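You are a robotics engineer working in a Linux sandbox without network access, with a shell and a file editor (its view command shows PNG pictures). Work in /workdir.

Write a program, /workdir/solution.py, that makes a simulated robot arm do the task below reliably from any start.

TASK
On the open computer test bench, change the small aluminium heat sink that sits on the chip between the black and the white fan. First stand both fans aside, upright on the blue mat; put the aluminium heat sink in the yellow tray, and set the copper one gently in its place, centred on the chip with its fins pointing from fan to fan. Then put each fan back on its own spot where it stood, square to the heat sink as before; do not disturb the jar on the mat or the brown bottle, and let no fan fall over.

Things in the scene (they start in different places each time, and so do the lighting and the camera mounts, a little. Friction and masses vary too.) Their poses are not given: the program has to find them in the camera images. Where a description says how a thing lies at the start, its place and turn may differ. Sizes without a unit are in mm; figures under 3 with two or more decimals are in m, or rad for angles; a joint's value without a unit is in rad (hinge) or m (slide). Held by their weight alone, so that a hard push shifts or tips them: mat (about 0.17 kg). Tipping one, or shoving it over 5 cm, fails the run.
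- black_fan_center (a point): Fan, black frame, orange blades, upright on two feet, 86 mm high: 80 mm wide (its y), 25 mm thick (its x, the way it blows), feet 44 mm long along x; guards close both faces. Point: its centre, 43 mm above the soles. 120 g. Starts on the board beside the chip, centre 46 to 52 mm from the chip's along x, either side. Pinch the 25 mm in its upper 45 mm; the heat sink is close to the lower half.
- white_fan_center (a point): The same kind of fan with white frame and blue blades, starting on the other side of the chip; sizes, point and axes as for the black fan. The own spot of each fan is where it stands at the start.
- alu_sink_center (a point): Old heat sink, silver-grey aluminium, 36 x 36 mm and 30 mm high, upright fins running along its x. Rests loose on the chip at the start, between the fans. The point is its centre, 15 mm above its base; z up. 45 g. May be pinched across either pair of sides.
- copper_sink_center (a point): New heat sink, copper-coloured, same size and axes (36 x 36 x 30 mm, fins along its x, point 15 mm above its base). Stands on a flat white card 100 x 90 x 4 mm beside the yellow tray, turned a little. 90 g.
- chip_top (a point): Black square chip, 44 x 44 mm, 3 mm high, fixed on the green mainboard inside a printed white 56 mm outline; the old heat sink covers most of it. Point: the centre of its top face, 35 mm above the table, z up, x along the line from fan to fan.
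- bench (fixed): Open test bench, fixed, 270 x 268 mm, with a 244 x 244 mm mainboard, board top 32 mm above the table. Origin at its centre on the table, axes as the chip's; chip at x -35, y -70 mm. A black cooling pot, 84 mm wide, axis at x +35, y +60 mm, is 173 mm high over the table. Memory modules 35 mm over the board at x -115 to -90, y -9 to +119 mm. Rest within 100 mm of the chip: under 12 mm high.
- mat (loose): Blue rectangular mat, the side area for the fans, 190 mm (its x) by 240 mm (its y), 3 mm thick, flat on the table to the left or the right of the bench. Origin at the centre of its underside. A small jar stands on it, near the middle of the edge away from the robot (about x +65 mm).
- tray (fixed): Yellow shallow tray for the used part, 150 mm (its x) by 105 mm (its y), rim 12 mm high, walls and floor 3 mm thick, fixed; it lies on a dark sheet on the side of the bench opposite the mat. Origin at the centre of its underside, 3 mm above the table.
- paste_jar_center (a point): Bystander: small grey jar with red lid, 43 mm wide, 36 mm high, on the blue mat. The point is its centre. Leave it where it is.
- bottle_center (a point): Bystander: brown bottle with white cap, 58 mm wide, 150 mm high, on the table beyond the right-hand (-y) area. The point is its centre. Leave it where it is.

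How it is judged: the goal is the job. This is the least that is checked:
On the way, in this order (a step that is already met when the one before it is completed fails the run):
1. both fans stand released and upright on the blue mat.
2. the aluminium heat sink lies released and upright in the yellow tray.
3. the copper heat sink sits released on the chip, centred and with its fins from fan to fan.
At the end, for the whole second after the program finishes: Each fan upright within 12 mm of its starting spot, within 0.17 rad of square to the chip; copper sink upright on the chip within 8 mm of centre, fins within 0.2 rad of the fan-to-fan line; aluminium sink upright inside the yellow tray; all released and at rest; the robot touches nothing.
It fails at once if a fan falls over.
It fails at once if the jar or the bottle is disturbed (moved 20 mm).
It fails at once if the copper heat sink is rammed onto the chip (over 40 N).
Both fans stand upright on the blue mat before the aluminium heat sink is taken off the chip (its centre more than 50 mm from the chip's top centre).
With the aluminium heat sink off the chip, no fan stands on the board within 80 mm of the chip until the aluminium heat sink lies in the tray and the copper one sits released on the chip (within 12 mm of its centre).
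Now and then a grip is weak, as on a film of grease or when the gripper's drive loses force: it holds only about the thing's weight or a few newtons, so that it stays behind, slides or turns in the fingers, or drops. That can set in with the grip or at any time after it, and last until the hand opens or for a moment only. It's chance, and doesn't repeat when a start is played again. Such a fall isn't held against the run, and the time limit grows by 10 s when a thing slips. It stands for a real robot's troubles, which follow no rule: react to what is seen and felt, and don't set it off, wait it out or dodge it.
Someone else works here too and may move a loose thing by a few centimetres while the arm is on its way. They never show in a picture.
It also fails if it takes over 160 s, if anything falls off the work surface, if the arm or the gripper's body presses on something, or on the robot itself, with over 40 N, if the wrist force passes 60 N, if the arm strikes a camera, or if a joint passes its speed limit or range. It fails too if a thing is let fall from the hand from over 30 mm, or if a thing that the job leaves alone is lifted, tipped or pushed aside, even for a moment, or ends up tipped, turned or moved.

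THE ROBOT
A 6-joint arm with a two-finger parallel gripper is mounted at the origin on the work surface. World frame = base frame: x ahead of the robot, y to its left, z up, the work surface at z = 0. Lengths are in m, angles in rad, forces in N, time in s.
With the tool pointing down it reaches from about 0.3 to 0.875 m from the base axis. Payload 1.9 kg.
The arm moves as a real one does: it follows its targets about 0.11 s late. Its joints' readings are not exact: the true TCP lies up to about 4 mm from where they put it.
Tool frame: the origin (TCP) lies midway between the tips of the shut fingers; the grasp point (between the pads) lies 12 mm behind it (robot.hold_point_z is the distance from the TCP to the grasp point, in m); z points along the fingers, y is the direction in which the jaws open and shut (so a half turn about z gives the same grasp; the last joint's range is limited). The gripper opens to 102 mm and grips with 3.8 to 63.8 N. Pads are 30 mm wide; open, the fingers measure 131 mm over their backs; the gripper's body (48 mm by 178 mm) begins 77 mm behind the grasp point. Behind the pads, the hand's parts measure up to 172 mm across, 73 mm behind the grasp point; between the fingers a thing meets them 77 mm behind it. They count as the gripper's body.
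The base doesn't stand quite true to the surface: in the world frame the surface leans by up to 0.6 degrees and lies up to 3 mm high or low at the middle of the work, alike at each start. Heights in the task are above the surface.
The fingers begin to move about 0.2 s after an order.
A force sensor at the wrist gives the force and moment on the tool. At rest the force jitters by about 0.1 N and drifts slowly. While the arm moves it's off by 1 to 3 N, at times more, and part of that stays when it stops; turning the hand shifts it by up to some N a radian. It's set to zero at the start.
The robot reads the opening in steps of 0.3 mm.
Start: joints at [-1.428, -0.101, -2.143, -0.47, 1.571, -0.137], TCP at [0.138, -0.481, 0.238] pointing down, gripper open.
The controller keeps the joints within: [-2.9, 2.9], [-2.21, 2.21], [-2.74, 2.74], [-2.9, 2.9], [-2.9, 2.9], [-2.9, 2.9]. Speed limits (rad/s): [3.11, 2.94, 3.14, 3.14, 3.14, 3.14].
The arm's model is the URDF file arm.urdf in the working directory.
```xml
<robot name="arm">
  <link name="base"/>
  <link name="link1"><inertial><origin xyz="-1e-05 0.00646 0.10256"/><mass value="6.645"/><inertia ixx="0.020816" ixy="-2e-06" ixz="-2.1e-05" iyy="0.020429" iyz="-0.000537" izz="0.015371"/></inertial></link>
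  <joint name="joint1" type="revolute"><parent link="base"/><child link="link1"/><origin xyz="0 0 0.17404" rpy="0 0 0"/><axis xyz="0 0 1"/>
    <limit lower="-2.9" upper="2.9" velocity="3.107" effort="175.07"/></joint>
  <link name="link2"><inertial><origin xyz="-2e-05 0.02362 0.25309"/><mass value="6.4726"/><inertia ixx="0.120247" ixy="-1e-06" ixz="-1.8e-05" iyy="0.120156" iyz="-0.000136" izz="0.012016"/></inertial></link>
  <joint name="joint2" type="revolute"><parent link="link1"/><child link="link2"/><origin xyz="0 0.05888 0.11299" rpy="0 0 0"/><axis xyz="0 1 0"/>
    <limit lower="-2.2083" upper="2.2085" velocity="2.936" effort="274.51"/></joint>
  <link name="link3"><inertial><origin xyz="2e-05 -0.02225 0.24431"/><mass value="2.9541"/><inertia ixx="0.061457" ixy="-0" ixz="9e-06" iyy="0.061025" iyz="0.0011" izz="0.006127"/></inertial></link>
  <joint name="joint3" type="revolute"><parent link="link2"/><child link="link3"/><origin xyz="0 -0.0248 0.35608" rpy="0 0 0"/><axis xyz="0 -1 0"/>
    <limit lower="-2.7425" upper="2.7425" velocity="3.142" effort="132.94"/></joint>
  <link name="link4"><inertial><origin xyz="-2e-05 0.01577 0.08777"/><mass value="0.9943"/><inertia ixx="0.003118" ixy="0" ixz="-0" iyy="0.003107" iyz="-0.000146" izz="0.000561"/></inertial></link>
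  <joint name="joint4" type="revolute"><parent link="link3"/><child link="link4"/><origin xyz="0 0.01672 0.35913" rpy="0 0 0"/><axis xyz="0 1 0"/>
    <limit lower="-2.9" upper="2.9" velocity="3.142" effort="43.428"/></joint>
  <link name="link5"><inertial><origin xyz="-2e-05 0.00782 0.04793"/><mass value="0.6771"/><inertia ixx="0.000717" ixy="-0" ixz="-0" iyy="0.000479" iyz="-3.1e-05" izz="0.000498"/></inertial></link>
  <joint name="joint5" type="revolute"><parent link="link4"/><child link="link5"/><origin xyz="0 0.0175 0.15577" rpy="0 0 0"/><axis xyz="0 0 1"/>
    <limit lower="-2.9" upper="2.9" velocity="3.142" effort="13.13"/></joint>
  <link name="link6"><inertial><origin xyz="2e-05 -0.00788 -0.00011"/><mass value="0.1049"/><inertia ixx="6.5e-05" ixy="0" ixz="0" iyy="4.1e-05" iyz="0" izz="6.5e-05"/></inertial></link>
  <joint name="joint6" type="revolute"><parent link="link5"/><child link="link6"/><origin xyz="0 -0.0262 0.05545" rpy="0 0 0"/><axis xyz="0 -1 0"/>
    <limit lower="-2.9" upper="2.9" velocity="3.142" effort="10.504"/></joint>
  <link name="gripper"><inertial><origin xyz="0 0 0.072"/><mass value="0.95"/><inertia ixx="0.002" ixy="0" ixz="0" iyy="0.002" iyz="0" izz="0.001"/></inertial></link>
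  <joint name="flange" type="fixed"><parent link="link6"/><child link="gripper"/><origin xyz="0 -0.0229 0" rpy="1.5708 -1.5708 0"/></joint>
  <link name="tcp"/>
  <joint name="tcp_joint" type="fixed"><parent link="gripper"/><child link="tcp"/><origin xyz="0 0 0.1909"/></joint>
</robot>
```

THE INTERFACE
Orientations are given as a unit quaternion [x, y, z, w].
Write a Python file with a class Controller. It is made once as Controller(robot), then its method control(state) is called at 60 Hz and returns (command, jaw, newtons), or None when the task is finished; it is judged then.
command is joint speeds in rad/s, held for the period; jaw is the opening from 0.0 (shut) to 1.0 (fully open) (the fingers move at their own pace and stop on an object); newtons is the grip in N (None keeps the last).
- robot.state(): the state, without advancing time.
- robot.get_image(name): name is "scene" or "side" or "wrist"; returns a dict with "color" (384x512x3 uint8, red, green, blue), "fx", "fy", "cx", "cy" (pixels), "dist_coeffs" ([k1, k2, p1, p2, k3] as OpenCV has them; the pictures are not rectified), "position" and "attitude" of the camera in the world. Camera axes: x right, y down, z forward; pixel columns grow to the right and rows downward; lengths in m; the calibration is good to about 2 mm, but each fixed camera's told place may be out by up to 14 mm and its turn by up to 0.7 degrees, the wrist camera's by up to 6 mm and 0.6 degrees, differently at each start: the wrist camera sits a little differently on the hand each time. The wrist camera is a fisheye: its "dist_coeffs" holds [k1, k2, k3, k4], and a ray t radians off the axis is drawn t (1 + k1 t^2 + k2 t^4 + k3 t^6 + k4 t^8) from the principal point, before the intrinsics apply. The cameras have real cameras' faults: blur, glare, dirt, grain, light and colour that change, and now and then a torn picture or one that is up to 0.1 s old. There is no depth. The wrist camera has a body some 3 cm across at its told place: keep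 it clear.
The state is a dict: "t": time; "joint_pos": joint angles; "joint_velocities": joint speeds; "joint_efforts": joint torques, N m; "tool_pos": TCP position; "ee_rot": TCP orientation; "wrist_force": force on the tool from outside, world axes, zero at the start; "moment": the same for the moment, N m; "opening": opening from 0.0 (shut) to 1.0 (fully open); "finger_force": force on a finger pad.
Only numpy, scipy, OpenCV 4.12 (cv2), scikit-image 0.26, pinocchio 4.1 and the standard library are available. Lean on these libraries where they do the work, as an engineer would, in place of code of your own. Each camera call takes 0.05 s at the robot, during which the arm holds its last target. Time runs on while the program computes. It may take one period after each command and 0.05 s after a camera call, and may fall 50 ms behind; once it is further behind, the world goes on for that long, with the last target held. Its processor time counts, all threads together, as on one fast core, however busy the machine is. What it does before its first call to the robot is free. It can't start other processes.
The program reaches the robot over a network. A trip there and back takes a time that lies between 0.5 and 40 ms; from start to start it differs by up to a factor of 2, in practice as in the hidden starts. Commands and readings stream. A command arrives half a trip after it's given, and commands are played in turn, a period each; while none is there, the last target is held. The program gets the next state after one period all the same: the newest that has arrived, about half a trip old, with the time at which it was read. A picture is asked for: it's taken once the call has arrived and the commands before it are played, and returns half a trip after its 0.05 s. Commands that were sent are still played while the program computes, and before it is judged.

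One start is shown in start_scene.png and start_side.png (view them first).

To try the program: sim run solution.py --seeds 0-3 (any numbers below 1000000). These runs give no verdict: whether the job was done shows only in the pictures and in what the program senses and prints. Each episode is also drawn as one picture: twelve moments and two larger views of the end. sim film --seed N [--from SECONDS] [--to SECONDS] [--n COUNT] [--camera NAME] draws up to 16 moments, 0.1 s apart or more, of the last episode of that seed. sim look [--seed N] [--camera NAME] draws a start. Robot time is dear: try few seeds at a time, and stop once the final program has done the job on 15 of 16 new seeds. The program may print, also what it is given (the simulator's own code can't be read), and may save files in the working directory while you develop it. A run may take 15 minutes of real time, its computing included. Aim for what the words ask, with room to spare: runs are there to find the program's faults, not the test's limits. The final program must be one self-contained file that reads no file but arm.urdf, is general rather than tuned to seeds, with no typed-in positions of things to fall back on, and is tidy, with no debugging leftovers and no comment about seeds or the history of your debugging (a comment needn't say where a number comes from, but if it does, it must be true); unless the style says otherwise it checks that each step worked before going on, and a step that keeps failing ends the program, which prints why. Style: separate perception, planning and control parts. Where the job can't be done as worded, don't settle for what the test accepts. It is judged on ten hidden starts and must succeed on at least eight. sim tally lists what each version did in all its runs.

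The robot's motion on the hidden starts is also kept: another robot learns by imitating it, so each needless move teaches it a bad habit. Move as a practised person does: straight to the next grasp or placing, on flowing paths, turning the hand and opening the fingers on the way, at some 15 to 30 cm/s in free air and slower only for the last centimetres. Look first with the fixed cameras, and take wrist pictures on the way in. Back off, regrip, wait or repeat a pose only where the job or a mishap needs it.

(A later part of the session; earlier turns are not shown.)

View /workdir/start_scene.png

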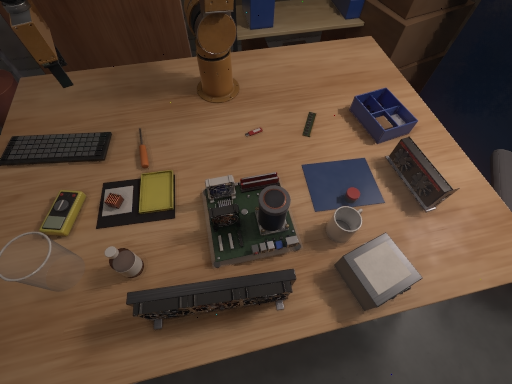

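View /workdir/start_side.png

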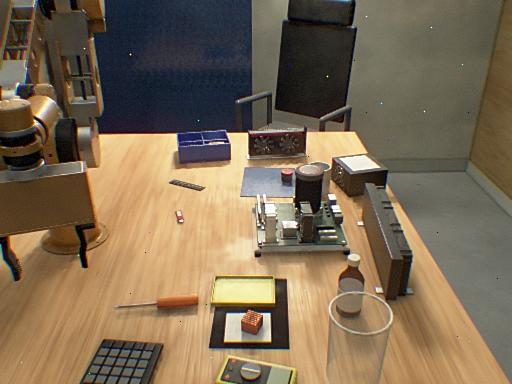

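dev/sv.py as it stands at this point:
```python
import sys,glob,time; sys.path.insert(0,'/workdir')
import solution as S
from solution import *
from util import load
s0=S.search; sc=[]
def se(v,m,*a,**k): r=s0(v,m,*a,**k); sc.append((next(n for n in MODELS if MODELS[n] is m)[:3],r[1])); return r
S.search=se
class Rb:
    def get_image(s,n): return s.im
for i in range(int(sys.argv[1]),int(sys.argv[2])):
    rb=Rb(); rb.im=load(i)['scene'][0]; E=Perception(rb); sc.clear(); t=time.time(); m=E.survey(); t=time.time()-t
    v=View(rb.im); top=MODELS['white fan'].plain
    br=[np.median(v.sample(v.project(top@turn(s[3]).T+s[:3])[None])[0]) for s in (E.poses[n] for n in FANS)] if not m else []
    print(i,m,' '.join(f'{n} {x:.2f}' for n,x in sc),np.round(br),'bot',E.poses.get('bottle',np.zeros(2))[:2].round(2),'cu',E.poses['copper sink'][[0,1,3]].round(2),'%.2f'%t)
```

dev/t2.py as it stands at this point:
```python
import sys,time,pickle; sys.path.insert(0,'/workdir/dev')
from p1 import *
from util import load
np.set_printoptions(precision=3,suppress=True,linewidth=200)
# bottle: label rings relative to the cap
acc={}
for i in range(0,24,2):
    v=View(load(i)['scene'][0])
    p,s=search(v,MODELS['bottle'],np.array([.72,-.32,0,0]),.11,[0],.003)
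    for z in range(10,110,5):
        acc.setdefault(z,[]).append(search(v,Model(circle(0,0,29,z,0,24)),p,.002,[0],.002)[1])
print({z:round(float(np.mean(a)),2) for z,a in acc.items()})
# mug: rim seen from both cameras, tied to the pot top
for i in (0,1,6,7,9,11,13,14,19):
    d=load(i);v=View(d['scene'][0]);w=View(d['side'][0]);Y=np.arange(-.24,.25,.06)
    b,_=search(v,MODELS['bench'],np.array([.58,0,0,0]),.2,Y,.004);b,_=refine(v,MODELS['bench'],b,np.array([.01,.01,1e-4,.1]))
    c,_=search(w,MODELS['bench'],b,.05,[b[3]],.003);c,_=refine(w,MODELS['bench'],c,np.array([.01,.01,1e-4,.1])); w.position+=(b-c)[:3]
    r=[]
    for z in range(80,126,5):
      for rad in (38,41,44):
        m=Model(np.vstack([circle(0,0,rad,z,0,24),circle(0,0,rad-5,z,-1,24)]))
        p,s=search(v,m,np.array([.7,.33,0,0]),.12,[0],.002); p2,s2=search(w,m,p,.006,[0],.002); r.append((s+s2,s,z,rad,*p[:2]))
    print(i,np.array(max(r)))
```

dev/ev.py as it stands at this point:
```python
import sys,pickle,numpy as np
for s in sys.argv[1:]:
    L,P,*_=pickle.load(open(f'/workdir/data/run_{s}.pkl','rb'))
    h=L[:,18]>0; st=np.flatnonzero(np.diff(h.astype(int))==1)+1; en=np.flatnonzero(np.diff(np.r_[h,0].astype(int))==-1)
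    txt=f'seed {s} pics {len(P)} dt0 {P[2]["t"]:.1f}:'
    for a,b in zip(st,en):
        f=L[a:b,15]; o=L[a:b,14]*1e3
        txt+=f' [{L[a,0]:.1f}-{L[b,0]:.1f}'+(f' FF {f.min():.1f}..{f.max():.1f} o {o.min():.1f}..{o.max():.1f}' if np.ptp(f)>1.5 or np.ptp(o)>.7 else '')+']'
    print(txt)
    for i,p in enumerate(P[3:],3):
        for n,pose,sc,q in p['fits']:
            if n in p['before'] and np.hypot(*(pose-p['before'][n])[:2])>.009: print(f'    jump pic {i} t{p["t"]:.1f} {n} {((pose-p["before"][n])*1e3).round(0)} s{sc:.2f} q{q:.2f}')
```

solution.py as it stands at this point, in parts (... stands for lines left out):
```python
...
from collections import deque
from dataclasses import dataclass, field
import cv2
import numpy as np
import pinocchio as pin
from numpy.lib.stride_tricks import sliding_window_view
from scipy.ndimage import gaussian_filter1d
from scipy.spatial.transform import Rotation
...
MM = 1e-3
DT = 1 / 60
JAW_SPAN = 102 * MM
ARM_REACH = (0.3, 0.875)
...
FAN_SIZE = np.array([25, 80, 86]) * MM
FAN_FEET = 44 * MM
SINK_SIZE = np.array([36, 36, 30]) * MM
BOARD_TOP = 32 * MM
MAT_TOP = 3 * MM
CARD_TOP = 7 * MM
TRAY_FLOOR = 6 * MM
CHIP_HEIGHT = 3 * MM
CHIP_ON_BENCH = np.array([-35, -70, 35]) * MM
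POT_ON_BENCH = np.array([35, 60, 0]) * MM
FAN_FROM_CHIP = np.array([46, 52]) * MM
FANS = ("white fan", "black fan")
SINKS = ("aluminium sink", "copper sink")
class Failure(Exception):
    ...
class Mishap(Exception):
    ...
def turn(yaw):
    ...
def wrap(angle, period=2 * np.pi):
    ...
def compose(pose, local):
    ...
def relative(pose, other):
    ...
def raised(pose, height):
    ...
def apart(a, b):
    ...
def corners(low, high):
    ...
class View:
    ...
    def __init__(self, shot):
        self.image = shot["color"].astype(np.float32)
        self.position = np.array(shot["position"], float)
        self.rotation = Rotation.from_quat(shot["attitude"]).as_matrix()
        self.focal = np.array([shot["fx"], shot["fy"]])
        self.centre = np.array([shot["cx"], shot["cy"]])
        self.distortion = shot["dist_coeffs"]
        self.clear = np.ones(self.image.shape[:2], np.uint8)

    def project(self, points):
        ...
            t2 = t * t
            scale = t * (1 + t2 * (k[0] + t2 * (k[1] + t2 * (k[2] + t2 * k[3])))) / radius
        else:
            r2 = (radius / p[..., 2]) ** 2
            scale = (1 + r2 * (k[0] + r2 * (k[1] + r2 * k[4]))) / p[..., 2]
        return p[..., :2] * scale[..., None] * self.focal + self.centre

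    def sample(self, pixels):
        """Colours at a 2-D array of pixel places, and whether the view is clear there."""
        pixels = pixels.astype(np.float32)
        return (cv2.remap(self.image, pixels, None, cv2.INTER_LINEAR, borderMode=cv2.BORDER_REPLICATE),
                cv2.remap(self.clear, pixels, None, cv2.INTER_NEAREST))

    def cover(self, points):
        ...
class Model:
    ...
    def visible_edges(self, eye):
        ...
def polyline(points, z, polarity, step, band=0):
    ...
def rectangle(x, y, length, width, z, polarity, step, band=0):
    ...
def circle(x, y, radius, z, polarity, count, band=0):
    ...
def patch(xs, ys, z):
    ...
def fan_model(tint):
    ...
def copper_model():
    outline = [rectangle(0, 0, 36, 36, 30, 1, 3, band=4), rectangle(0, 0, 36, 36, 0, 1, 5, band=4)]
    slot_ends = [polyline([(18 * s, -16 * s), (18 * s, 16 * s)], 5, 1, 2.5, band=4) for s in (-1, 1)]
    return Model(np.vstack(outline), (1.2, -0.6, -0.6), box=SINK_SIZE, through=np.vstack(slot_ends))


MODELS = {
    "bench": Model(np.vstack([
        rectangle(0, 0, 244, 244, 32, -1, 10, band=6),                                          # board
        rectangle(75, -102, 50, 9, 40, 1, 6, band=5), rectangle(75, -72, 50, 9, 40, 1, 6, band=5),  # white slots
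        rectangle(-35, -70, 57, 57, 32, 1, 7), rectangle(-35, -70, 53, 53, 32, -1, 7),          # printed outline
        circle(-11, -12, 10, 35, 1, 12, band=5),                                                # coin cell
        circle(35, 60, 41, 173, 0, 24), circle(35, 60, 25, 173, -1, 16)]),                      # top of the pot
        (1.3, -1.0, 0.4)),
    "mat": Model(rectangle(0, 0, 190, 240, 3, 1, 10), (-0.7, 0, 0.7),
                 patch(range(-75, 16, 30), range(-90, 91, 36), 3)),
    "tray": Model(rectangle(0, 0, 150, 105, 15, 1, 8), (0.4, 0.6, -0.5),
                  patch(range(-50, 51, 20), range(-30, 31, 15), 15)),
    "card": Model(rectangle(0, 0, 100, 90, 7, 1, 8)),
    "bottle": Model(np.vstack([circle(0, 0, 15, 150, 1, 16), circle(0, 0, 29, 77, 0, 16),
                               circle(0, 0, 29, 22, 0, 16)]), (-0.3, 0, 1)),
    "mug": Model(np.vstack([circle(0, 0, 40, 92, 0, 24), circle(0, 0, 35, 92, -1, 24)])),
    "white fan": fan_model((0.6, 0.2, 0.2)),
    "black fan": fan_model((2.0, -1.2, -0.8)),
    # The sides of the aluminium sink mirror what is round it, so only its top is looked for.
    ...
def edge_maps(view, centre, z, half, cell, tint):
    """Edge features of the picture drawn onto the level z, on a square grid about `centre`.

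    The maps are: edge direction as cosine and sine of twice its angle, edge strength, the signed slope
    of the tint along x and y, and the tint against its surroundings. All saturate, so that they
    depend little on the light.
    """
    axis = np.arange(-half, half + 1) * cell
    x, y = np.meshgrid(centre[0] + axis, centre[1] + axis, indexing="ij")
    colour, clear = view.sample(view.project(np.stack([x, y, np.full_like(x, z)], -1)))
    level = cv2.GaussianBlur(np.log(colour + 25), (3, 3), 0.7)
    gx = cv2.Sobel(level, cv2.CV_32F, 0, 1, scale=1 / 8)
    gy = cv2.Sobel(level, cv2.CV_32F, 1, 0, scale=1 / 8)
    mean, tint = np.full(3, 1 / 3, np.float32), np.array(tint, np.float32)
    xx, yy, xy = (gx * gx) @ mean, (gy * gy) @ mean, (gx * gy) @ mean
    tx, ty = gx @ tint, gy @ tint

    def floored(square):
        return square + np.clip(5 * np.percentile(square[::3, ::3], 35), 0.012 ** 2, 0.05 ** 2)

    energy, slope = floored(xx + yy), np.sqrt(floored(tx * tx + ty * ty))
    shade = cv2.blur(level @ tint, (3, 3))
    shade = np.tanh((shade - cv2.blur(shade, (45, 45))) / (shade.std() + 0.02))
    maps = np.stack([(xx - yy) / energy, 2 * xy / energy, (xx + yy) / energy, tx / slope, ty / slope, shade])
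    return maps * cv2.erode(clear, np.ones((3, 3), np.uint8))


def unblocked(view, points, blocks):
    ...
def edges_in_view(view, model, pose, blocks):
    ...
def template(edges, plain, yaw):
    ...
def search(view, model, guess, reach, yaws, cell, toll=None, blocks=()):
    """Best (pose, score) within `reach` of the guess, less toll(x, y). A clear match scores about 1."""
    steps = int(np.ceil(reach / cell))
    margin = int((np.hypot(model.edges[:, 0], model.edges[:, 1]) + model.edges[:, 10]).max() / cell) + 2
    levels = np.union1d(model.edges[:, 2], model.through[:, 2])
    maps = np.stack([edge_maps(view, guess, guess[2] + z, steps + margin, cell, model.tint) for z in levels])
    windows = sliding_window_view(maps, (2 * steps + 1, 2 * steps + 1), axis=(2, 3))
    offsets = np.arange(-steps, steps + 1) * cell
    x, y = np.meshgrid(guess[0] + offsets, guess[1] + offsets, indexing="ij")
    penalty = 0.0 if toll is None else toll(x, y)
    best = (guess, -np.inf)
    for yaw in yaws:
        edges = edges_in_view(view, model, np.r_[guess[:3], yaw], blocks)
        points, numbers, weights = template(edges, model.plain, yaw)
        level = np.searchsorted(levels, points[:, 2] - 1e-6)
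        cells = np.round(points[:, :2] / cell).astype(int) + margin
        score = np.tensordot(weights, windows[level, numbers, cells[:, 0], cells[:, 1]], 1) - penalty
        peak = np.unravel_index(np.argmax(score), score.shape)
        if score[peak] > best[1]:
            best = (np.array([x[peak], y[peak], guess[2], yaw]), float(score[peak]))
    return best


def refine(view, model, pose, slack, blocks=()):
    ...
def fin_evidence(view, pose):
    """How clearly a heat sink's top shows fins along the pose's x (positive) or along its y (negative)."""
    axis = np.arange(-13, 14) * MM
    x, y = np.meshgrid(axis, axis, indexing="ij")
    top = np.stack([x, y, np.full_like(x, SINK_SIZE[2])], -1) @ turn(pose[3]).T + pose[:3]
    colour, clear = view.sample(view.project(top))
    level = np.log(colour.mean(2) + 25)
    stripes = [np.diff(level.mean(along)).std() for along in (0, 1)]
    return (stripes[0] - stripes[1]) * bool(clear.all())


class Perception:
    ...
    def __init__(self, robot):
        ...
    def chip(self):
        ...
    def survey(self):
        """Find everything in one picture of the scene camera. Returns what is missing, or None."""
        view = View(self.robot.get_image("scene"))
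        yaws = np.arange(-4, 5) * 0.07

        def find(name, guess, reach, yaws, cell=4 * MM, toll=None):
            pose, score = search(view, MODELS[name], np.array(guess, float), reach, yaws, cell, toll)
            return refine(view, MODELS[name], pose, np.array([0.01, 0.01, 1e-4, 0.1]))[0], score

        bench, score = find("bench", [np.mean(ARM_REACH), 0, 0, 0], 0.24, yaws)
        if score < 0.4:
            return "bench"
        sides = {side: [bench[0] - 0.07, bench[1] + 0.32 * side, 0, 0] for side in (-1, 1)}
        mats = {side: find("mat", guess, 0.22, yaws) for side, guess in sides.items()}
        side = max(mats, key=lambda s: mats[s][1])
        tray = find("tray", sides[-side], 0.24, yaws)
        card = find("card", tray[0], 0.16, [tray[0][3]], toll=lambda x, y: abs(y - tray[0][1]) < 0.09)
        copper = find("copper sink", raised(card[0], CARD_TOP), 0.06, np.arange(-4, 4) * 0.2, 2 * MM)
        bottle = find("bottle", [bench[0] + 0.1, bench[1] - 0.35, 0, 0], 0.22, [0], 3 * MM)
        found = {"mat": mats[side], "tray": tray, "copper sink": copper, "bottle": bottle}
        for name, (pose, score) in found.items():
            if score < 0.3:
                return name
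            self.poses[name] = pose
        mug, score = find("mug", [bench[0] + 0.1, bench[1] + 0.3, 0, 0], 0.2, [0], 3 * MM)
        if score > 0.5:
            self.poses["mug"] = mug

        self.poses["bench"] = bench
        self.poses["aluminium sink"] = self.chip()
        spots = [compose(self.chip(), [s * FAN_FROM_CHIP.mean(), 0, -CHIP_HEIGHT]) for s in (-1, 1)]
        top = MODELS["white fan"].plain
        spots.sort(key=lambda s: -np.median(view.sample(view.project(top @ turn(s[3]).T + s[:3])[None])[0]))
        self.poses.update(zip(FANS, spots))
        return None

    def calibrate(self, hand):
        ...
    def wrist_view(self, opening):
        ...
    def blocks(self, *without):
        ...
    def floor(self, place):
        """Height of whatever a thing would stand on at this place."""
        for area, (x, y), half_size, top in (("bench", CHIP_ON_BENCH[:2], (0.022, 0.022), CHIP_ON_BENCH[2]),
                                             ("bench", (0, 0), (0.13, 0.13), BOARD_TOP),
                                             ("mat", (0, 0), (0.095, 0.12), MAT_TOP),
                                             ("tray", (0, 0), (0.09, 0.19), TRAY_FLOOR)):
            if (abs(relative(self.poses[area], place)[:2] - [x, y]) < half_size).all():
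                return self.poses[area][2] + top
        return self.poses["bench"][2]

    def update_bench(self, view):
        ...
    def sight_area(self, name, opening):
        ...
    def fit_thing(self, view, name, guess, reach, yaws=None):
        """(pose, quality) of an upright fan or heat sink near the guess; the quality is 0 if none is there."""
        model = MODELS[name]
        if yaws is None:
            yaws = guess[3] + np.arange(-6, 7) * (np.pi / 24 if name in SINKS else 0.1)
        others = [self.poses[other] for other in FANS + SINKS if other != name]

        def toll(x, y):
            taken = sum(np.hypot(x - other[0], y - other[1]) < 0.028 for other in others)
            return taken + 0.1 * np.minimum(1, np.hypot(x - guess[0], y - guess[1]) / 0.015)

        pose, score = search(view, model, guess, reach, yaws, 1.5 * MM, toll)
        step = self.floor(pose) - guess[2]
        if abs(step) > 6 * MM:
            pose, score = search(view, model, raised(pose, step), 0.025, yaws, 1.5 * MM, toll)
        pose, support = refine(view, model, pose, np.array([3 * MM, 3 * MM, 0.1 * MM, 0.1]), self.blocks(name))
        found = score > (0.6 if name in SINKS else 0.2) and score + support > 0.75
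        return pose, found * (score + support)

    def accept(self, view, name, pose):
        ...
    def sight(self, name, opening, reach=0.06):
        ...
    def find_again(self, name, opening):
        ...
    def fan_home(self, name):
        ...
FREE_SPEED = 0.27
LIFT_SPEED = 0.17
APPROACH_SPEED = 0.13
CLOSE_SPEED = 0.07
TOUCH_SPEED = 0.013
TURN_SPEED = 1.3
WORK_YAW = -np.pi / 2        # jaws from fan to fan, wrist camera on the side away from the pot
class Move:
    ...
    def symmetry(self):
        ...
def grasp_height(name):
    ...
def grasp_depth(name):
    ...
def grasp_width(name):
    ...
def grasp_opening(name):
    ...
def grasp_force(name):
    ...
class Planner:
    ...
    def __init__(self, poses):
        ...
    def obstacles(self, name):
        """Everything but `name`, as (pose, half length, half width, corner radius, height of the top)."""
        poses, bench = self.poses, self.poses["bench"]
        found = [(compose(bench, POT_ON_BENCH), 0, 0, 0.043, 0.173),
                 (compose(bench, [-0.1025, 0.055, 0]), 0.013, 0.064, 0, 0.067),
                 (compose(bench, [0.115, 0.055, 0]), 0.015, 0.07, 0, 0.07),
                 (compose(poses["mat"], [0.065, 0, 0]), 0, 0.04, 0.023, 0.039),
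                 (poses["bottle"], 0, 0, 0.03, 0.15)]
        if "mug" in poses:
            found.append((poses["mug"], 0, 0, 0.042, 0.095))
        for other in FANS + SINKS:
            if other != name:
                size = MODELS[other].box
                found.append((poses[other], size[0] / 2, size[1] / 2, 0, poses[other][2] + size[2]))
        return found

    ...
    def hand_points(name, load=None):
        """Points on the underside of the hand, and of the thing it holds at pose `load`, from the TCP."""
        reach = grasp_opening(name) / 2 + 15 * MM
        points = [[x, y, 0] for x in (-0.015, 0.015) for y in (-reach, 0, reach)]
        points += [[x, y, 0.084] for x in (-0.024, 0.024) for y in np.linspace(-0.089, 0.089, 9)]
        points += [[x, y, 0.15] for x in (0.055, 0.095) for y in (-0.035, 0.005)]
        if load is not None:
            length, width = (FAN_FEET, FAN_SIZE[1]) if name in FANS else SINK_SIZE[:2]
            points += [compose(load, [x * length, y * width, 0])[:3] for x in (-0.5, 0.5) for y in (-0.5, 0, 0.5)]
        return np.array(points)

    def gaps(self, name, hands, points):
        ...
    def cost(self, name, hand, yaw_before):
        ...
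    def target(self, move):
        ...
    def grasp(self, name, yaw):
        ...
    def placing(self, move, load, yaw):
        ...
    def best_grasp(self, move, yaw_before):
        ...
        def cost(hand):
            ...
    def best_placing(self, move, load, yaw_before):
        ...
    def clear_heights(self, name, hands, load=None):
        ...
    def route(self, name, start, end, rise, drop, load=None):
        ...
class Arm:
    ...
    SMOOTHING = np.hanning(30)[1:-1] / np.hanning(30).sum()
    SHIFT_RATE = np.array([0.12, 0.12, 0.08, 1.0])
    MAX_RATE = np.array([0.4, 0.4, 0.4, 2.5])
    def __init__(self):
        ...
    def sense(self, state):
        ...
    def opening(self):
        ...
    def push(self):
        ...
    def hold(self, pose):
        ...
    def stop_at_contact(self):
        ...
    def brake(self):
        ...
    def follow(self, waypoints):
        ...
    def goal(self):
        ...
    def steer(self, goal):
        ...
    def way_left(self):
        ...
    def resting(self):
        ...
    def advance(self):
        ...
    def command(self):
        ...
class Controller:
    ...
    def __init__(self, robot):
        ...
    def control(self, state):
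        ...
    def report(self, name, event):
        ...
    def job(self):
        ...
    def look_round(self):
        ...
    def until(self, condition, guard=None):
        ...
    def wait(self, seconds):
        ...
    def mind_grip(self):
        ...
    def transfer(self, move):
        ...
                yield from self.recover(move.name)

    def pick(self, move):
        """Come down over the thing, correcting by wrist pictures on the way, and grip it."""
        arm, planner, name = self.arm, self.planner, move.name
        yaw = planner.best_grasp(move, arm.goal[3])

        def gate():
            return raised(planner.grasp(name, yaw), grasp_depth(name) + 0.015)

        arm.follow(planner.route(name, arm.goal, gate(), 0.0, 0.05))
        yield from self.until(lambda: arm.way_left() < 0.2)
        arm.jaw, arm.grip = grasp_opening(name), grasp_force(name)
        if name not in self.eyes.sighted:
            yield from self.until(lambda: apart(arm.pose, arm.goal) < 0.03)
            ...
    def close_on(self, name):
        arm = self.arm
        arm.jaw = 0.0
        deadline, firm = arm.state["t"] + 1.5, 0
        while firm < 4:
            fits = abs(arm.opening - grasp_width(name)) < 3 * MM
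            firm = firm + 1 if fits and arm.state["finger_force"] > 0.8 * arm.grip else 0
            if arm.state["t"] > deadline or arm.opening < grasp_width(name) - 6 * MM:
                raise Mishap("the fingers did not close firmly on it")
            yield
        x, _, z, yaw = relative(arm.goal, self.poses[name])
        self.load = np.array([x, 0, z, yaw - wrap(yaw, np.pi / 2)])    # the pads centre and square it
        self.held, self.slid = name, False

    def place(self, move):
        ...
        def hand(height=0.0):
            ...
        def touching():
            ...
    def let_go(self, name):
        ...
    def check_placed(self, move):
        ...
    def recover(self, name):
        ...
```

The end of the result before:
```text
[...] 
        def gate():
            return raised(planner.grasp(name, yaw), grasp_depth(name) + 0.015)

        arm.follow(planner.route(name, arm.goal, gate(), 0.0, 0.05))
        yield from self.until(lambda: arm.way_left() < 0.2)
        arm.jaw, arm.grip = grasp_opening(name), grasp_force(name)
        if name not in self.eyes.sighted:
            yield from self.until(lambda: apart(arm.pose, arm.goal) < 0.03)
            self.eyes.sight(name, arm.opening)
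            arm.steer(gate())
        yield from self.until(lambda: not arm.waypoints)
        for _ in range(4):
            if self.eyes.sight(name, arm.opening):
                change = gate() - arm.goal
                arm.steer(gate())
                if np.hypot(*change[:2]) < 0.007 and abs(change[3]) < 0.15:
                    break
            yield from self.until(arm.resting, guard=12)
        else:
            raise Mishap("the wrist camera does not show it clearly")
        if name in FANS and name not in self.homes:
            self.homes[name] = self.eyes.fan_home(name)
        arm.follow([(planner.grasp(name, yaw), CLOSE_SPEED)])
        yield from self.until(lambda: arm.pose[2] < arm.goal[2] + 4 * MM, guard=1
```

```bash
cd /workdir; cp solution.py dev/v3.py; python - <<'E'
s=open('solution.py').read()
def R(a,b):
    global s
    assert s.count(a)==1,(s.count(a),a); s=s.replace(a,b)
def S(a,b,new):
    global s
    i=s.index(a); j=s.index(b,i) if b else len(s); s=s[:i]+new+s[j:]
S('        self.focal =','    def sample','''        self.matrix = np.array([[shot["fx"], 0, shot["cx"]], [0, shot["fy"], shot["cy"]], [0, 0, 1]], float)
        self.distortion = np.array(shot["dist_coeffs"], float)
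        self.lens = cv2.fisheye if len(self.distortion) == 4 else cv2
        self.clear = np.ones(self.image.shape[:2], np.uint8)

    def project(self, points):
        local = ((points - self.position) @ self.rotation).reshape(-1, 1, 3)
        pixels, _ = self.lens.projectPoints(local, np.zeros(3), np.zeros(3), self.matrix, self.distortion)
        return pixels.reshape(*points.shape[:-1], 2)

    def level_patch(self, centre, half, cell):
        """Sample a level square grid about the pose `centre`; rows run along its x, columns along its y."""
        x, y, _ = turn(centre[3]).T * cell
        rays = self.rotation.T @ np.c_[y, x, centre[:3] - half * (x + y) - self.position]
        maps = self.lens.initUndistortRectifyMap(self.matrix, self.distortion, np.linalg.inv(rays), np.eye(3),
                                                 (2 * half + 1, 2 * half + 1), cv2.CV_32FC1)
        return self.sample(np.dstack(maps))

''')
R('''    axis = np.arange(-half, half + 1) * cell
    x, y = np.meshgrid(centre[0] + axis, centre[1] + axis, indexing="ij")
    colour, clear = view.sample(view.project(np.stack([x, y, np.full_like(x, z)], -1)))
''','''    colour, clear = view.level_patch(np.r_[centre[:2], z, 0], half, cell)
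''')
S('    axis = np.arange(-13, 14)','    level = np.log(colour.mean','''    colour, clear = view.level_patch(raised(pose, SINK_SIZE[2]), 13, MM)
''')
R('''        top = MODELS["white fan"].plain
        spots.sort(key=lambda s: -np.median(view.sample(view.project(top @ turn(s[3]).T + s[:3])[None])[0]))
''','''        spots.sort(key=lambda spot: -np.median(view.level_patch(raised(spot, FAN_SIZE[2]), 4, 2 * MM)[0]))
''')
R("        self.poses.update(zip(FANS, spots))\n","        self.poses.update(zip(FANS, spots))      # the brighter top is the white fan's\n")
R('''        found = [(compose(bench, POT_ON_BENCH), 0, 0, 0.043, 0.173),
                 (compose(bench, [-0.1025, 0.055, 0]), 0.013, 0.064, 0, 0.067),
                 (compose(bench, [0.115, 0.055, 0]), 0.015, 0.07, 0, 0.07),
                 (compose(poses["mat"], [0.065, 0, 0]), 0, 0.04, 0.023, 0.039),
''','''        found = [(compose(bench, POT_ON_BENCH), 0, 0, 0.043, 0.173),
                 (compose(bench, [-0.1025, 0.055, 0]), 0.013, 0.064, 0, 0.067),     # memory modules
                 (compose(bench, [0.115, 0.055, 0]), 0.015, 0.07, 0, 0.07),         # ports
                 (compose(poses["mat"], [0.065, 0, 0]), 0, 0.04, 0.023, 0.039),     # where the jar may stand
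''')
R("for y in (-reach, 0, reach)]\n","for y in (-reach, 0, reach)]                    # fingers\n")
R("np.linspace(-0.089, 0.089, 9)]\n","np.linspace(-0.089, 0.089, 9)]    # body\n")
R("for y in (-0.035, 0.005)]\n","for y in (-0.035, 0.005)]                    # camera\n")
R('''(0.09, 0.19), TRAY_FLOOR)):''','''(0.09, 0.19), TRAY_FLOOR)):     # or the card beside it''')
R('''        rectangle(0, 0, 244, 244, 32, -1, 10, band=6),                                          # board
''','''        rectangle(0, 0, 244, 244, 32, -1, 10, band=6),                                              # board
''')
R("-1, 7),          # printed","-1, 7),              # printed");R("band=5),                                                # coin","band=5),                                                    # coin");R("16)]),                      # top","16)]),                          # top")
R("        hull = []\n","        hull = []                    # upper hull of the heights, so that the path has no dips\n")
R('arm.state["finger_force"] > 0.8 * arm.grip else 0','arm.state["finger_force"] > 0.5 else 0')
R("did not close firmly on it","did not close on it")
R('''        def gate():
''','''        def gate():
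            """Where the fingertips wait, just over the thing, if it has not been seen well by then."""
''')
open('solution.py','w').write(s)
E
awk 'length>120' solution.py; python dev/sv.py 0 24 | cut -c1-170
python - <<'E'
import sys,pickle,glob,time; sys.path[:0]=['/workdir','/workdir/dev']
import numpy as np, solution as A, v3 as B
class Rb:
    def get_image(s,n): return s.im
st={};d=[];T=[]
for s in [2,6,10,*range(12,21),33,35,36,37]:
    L,P,mount,err=pickle.load(open(f'/workdir/data/run_{s}.pkl','rb'))
    for p in P[2:]:
        for n,pose,sc,q in p['fits']: st.setdefault(n,[]).append((round(sc,2),round(q,2),s))
        n=p['fits'][-1][0]
        if n in A.FANS+A.SINKS and s<14:
            r=[]
            for M in (B,A):
                rb=Rb();rb.im=p;E=M.Perception(rb);E.mount=mount;E.mount_error=err;E.poses.update({k:v.copy() for k,v in p['before'].items()})
                t=time.process_time();E.sight(n,p['st']['opening']*.102);t=time.process_time()-t;r.append(E.poses[n])
            d.append(abs(r[0]-r[1]).max());T.append(t)
print('max diff',max(d),'time',np.mean(T),max(T))
for n,v in st.items(): print(n,len(v),[(a,float(b),c) for a,b,c in sorted(v)[:9]])
E
```

```text
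0 None ben 0.87 mat 0.87 mat 0.24 tra 0.84 car 0.95 cop 1.11 bot 0.55 mug 0.78 [244.  80.] bot [ 0.72 -0.29] cu [ 0.41  0.32 -0.19] 0.21
1 None ben 0.80 mat 0.22 mat 0.83 tra 0.83 car 0.94 cop 0.93 bot 0.62 mug 0.68 [174.  58.] bot [ 0.71 -0.3 ] cu [ 0.46 -0.3   0.53] 0.19
2 None ben 0.85 mat 0.22 mat 0.88 tra 0.77 car 0.93 cop 1.08 bot 0.63 mug 0.87 [217.  60.] bot [ 0.68 -0.34] cu [ 0.49 -0.26 -0.17] 0.19
3 None ben 0.71 mat 0.92 mat 0.19 tra 0.82 car 0.85 cop 0.77 bot 0.55 mug 0.78 [210.  62.] bot [ 0.76 -0.33] cu [ 0.56  0.44 -0.2 ] 0.19
4 None ben 0.80 mat 0.19 mat 0.94 tra 0.81 car 0.93 cop 0.97 bot 0.58 mug 0.84 [202.  61.] bot [ 0.71 -0.25] cu [ 0.56 -0.26  0.3 ] 0.18
5 None ben 0.75 mat 0.82 mat 0.16 tra 0.80 car 0.91 cop 1.00 bot 0.59 mug 0.71 [208.  72.] bot [ 0.75 -0.28] cu [0.53 0.42 0.01] 0.17
6 None ben 0.78 mat 0.39 mat 0.68 tra 0.86 car 0.95 cop 0.99 bot 0.57 mug 0.80 [220.  78.] bot [ 0.73 -0.33] cu [ 0.47 -0.29 -0.48] 0.20
7 None ben 0.85 mat 0.23 mat 0.91 tra 0.69 car 0.91 cop 1.10 bot 0.61 mug 0.86 [135.  41.] bot [ 0.67 -0.29] cu [ 0.51 -0.4  -0.15] 0.19
8 None ben 0.80 mat 0.89 mat 0.28 tra 0.85 car 0.95 cop 1.08 bot 0.57 mug 0.73 [249.  80.] bot [ 0.74 -0.3 ] cu [0.54 0.37 0.05] 0.18
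9 None ben 0.89 mat 0.88 mat 0.21 tra 0.89 car 0.93 cop 1.15 bot 0.61 mug 0.81 [229.  85.] bot [ 0.73 -0.34] cu [0.55 0.38 0.18] 0.20
10 None ben 0.69 mat 0.88 mat 0.25 tra 0.83 car 0.88 cop 0.99 bot 0.57 mug 0.84 [210.  61.] bot [ 0.71 -0.28] cu [ 0.4   0.42 -0.82] 0.20
11 None ben 0.83 mat 0.36 mat 0.92 tra 0.79 car 0.94 cop 1.14 bot 0.60 mug 0.78 [161.  41.] bot [ 0.68 -0.32] cu [ 0.52 -0.35 -0.22] 0.21
12 None ben 0.85 mat 0.92 mat 0.24 tra 0.74 car 0.89 cop 1.08 bot 0.57 mug 0.65 [244. 101.] bot [ 0.77 -0.39] cu [ 0.58  0.4  -0.26] 0.18
13 None ben 0.85 mat 0.19 mat 0.90 tra 0.85 car 0.91 cop 1.01 bot 0.63 mug 0.86 [230.  76.] bot [ 0.69 -0.28] cu [ 0.49 -0.26  0.05] 0.18
14 None ben 0.67 mat 0.80 mat 0.12 tra 0.79 car 0.94 cop 1.21 bot 0.58 mug 0.72 [243.  65.] bot [ 0.74 -0.28] cu [ 0.5   0.25 -0.12] 0.19
15 None ben 0.81 mat 0.90 mat 0.35 tra 0.87 car 0.75 cop 0.70 bot 0.64 mug 0.80 [163.  45.] bot [ 0.74 -0.26] cu [ 0.48  0.42 -0.02] 0.19
16 None ben 0.66 mat 0.87 mat 0.31 tra 0.72 car 0.83 cop 0.96 bot 0.64 mug 0.69 [172.  72.] bot [ 0.72 -0.32] cu [0.5  0.32 0.54] 0.19
17 None ben 0.71 mat 0.93 mat 0.29 tra 0.64 car 0.92 cop 1.06 bot 0.59 mug 0.79 [229.  73.] bot [ 0.72 -0.34] cu [0.59 0.31 0.17] 0.19
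18 None ben 0.78 mat 0.88 mat 0.16 tra 0.79 car 0.94 cop 1.07 bot 0.64 mug 0.78 [164.  49.] bot [ 0.75 -0.28] cu [0.47 0.26 0.62] 0.18
19 None ben 0.75 mat 0.36 mat 0.92 tra 0.89 car 0.95 cop 1.01 bot 0.60 mug 0.84 [240.  72.] bot [ 0.71 -0.36] cu [ 0.44 -0.38 -0.95] 0.17
20 None ben 0.81 mat 0.90 mat 0.18 tra 0.82 car 0.93 cop 1.22 bot 0.62 mug 0.82 [146.  35.] bot [ 0.72 -0.37] cu [0.54 0.41 0.22] 0.18
21 None ben 0.76 mat 0.91 mat 0.15 tra 0.65 car 0.90 cop 0.85 bot 0.56 mug 0.82 [119.  53.] bot [ 0.74 -0.34] cu [0.56 0.32 0.37] 0.18
22 None ben 0.77 mat 0.18 mat 0.71 tra 0.81 car 0.95 cop 1.27 bot 0.53 mug 0.80 [211.  59.] bot [ 0.71 -0.28] cu [ 0.55 -0.18  0.08] 0.18
23 None ben 0.80 mat 0.94 mat 0.34 tra 0.83 car 0.80 cop 1.08 bot 0.69 mug 0.84 [185.  54.] bot [ 0.77 -0.42] cu [0.4  0.3  0.21] 0.18
max diff 1.4459544672718039e-12 time 0.15263409567499994 0.2710691670000003
bench 158 [(0.32, 0.8, 35), (0.36, 0.34, 33), (0.44, 0.81, 12), (0.47, 0.46, 33), (0.47, 0.77, 15), (0.48, 0.83, 16), (0.5, 0.69, 14), (0.5, 0.79, 15), (0.51, 0.8, 18)]
white fan 80 [(0.47, 0.81, 13), (0.52, 0.88, 6), (0.53, 0.84, 33), (0.58, 0.86, 36), (0.6, 0.91, 15), (0.62, 0.85, 12), (0.63, 0.86, 16), (0.64, 0.91, 12), (0.66, 0.86, 16)]
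mat 32 [(0.32, 1.0, 37), (0.33, 1.0, 13), (0.35, 1.0, 6), (0.37, 0.9, 15), (0.37, 1.0, 2), (0.38, 0.92, 20), (0.38, 0.95, 35), (0.39, 0.92, 33), (0.39, 1.0, 19)]
black fan 80 [(0.1, 0.67, 35), (0.13, 0.54, 14), (0.13, 0.59, 33), (0.16, 0.41, 19), (0.17, 0.7, 6), (0.21, 0.67, 10), (0.23, 0.55, 15), (0.23, 0.67, 14), (0.24, 0.58, 6)]
aluminium sink 58 [(0.62, 0.92, 16), (0.74, 0.85, 14), (0.75, 0.96, 15), (0.8, 1.0, 12), (0.84, 0.92, 33), (0.89, 0.9, 18), (0.9, 0.96, 17), (0.91, 0.94, 10), (0.92, 0.75, 36)]
tray 16 [(0.3, 1.0, 17), (0.3, 1.0, 33), (0.31, 0.97, 14), (0.34, 1.0, 36), (0.37, 1.0, 18), (0.38, 1.0, 16), (0.4, 1.0, 15), (0.44, 1.0, 12), (0.45, 0.98, 10)]
copper sink 67 [(0.85, 0.69, 35), (0.89, 0.82, 35), (0.92, 0.67, 35), (0.92, 0.88, 6), (0.97, 0.78, 6), (0.99, 0.9, 12), (1.04, 0.69, 35), (1.04, 0.95, 20), (1.05, 0.93, 18)]
```

```bash
cd /workdir; python - <<'E'
import sys,pickle,cProfile,pstats,time; sys.path[:0]=['/workdir','/workdir/dev']
import numpy as np, solution as A
class Rb:
    def get_image(s,n): return s.im
L,P,mount,err=pickle.load(open('/workdir/data/run_12.pkl','rb'))
p=P[3];rb=Rb();rb.im=p;E=A.Perception(rb);E.mount=mount;E.mount_error=err;E.poses.update(p['before'])
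pr=cProfile.Profile();pr.runcall(E.sight,'white fan',.05);pstats.Stats(pr).sort_stats('tottime').print_stats(4)
for s in [2,6,10,*range(12,21),33,35,36,37]:
    P=pickle.load(open(f'/workdir/data/run_{s}.pkl','rb'))[1]
    print(s,[(f'{sc:.2f}/{q:.2f}') for p in P for n,pose,sc,q in p['fits'] if n=='black fan'])
E
```

```text
         8554 function calls in 0.062 seconds

   Ordered by: internal time
   List reduced from 242 to 4 due to restriction <4>

   ncalls  tottime  percall  cumtime  percall filename:lineno(function)
        2    0.026    0.013    0.052    0.026 /workdir/solution.py:279(search)
        6    0.006    0.001    0.014    0.002 /workdir/solution.py:221(edge_maps)
        6    0.002    0.000    0.002    0.000 {initUndistortRectifyMap}


2 ['0.24/0.59', '0.34/0.74', '0.55/0.60', '0.58/0.82', '0.28/0.66']
6 ['0.17/0.70', '0.24/0.58', '0.36/0.80', '0.42/0.85', '0.29/0.75']
10 ['0.21/0.67', '0.41/0.70', '0.70/0.75', '0.79/0.90', '0.37/0.67']
12 ['0.39/0.55', '0.55/0.82', '0.42/0.66', '0.55/0.67', '0.33/0.68']
13 ['0.42/0.73', '0.50/0.79', '0.52/0.87', '0.67/0.71', '0.39/0.76']
14 ['0.13/0.54', '0.41/0.77', '0.65/0.82', '0.60/0.78', '0.23/0.67']
15 ['0.23/0.55', '0.33/0.68', '0.53/0.66', '0.72/0.86', '0.26/0.66']
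16 ['0.33/0.63', '0.49/0.82', '0.38/0.56', '0.51/0.62', '0.36/0.75']
17 ['0.31/0.63', '0.48/0.67', '0.64/0.77', '0.74/0.89', '0.37/0.75']
18 ['0.34/0.66', '0.49/0.75', '0.71/0.75', '0.74/0.86', '0.29/0.63']
19 ['0.16/0.41', '0.32/0.68', '0.33/0.57', '0.42/0.51', '0.33/0.67']
20 ['0.41/0.79', '0.49/0.67', '0.53/0.73', '0.60/0.68', '0.43/0.61']
33 ['0.13/0.59', '0.45/0.75', '0.69/0.88', '0.75/0.84', '0.36/0.76']
35 ['0.10/0.67', '0.32/0.74', '0.54/0.73', '0.63/0.84', '0.34/0.69']
36 ['0.31/0.67', '0.45/0.73', '0.59/0.66', '0.68/0.70', '0.37/0.57']
37 ['0.49/0.69', '0.53/0.85', '0.56/0.70', '0.64/0.79', '0.46/0.65']
```

```bash
cd /workdir; python - <<'E'
s=open('solution.py').read()
a="""        found = score > (0.6 if name in SINKS else 0.2) and score + support > 0.75
        return pose, found * (score + support)
"""
b="""        # The black fan is faint on the shaded board, so less proof will do where a fan is expected.
        needed = 0.55 if name in SINKS else 0.12 if apart(pose, guess) < 8 * MM else 0.2
        return pose, (score + support) * (score > needed and score + support > 0.7)
"""
assert a in s; s=s.replace(a,b)
a="np.tensordot(weights, windows[level, numbers, cells[:, 0], cells[:, 1]], 1)"
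assert a in s; s=s.replace(a,'np.einsum("i,ijk->jk", weights, windows[level, numbers, cells[:, 0], cells[:, 1]])')
open('solution.py','w').write(s)
E
cat > dev/tm.py <<'E'
import sys,pickle,time; sys.path[:0]=['/workdir','/workdir/dev']
import numpy as np, solution as A, v3 as B
class Rb:
    def get_image(s,n): return s.im
L,P,mount,err=pickle.load(open('/workdir/data/run_12.pkl','rb'))
for M in (B,A,B,A):
  T=[]
  for p in P[2:]:
    n=p['fits'][-1][0]
    if n not in A.FANS+A.SINKS: continue
    rb=Rb();rb.im=p;E=M.Perception(rb);E.mount=mount;E.mount_error=err;E.poses.update({k:v.copy() for k,v in p['before'].items()})
    t=time.process_time();E.sight(n,.05);T.append(time.process_time()-t)
  print(M.__name__,np.mean(T),max(T))
E
OPENBLAS_NUM_THREADS=1 OMP_NUM_THREADS=1 python dev/tm.py; python dev/tm.py; awk 'length>120' solution.py; python -c "
import pickle,numpy as np
L=pickle.load(open('/workdir/data/run_37.pkl','rb'))[0]; print(np.sort(L[:,17])[-25:].round(3))"
```

```text
v3 0.021829665749999977 0.03620073800000001
solution 0.019441376187500012 0.02524088899999999
v3 0.020672180187500014 0.02775123199999996
solution 0.022127451374999982 0.03062826399999996
v3 0.15183063556249998 0.18904642700000007
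solution 0.03888193599999998 0.0965279520000002
v3 0.16094418387499995 0.19221570900000007
solution 0.03820140131249994 0.09648048599999992
[0.001 0.002 0.003 0.007 0.007 0.008 0.01  0.013 0.014 0.014 0.015 0.015
 0.015 0.017 0.017 0.021 0.022 0.023 0.025 0.025 0.025 0.025 0.026 0.195
 0.232]
```

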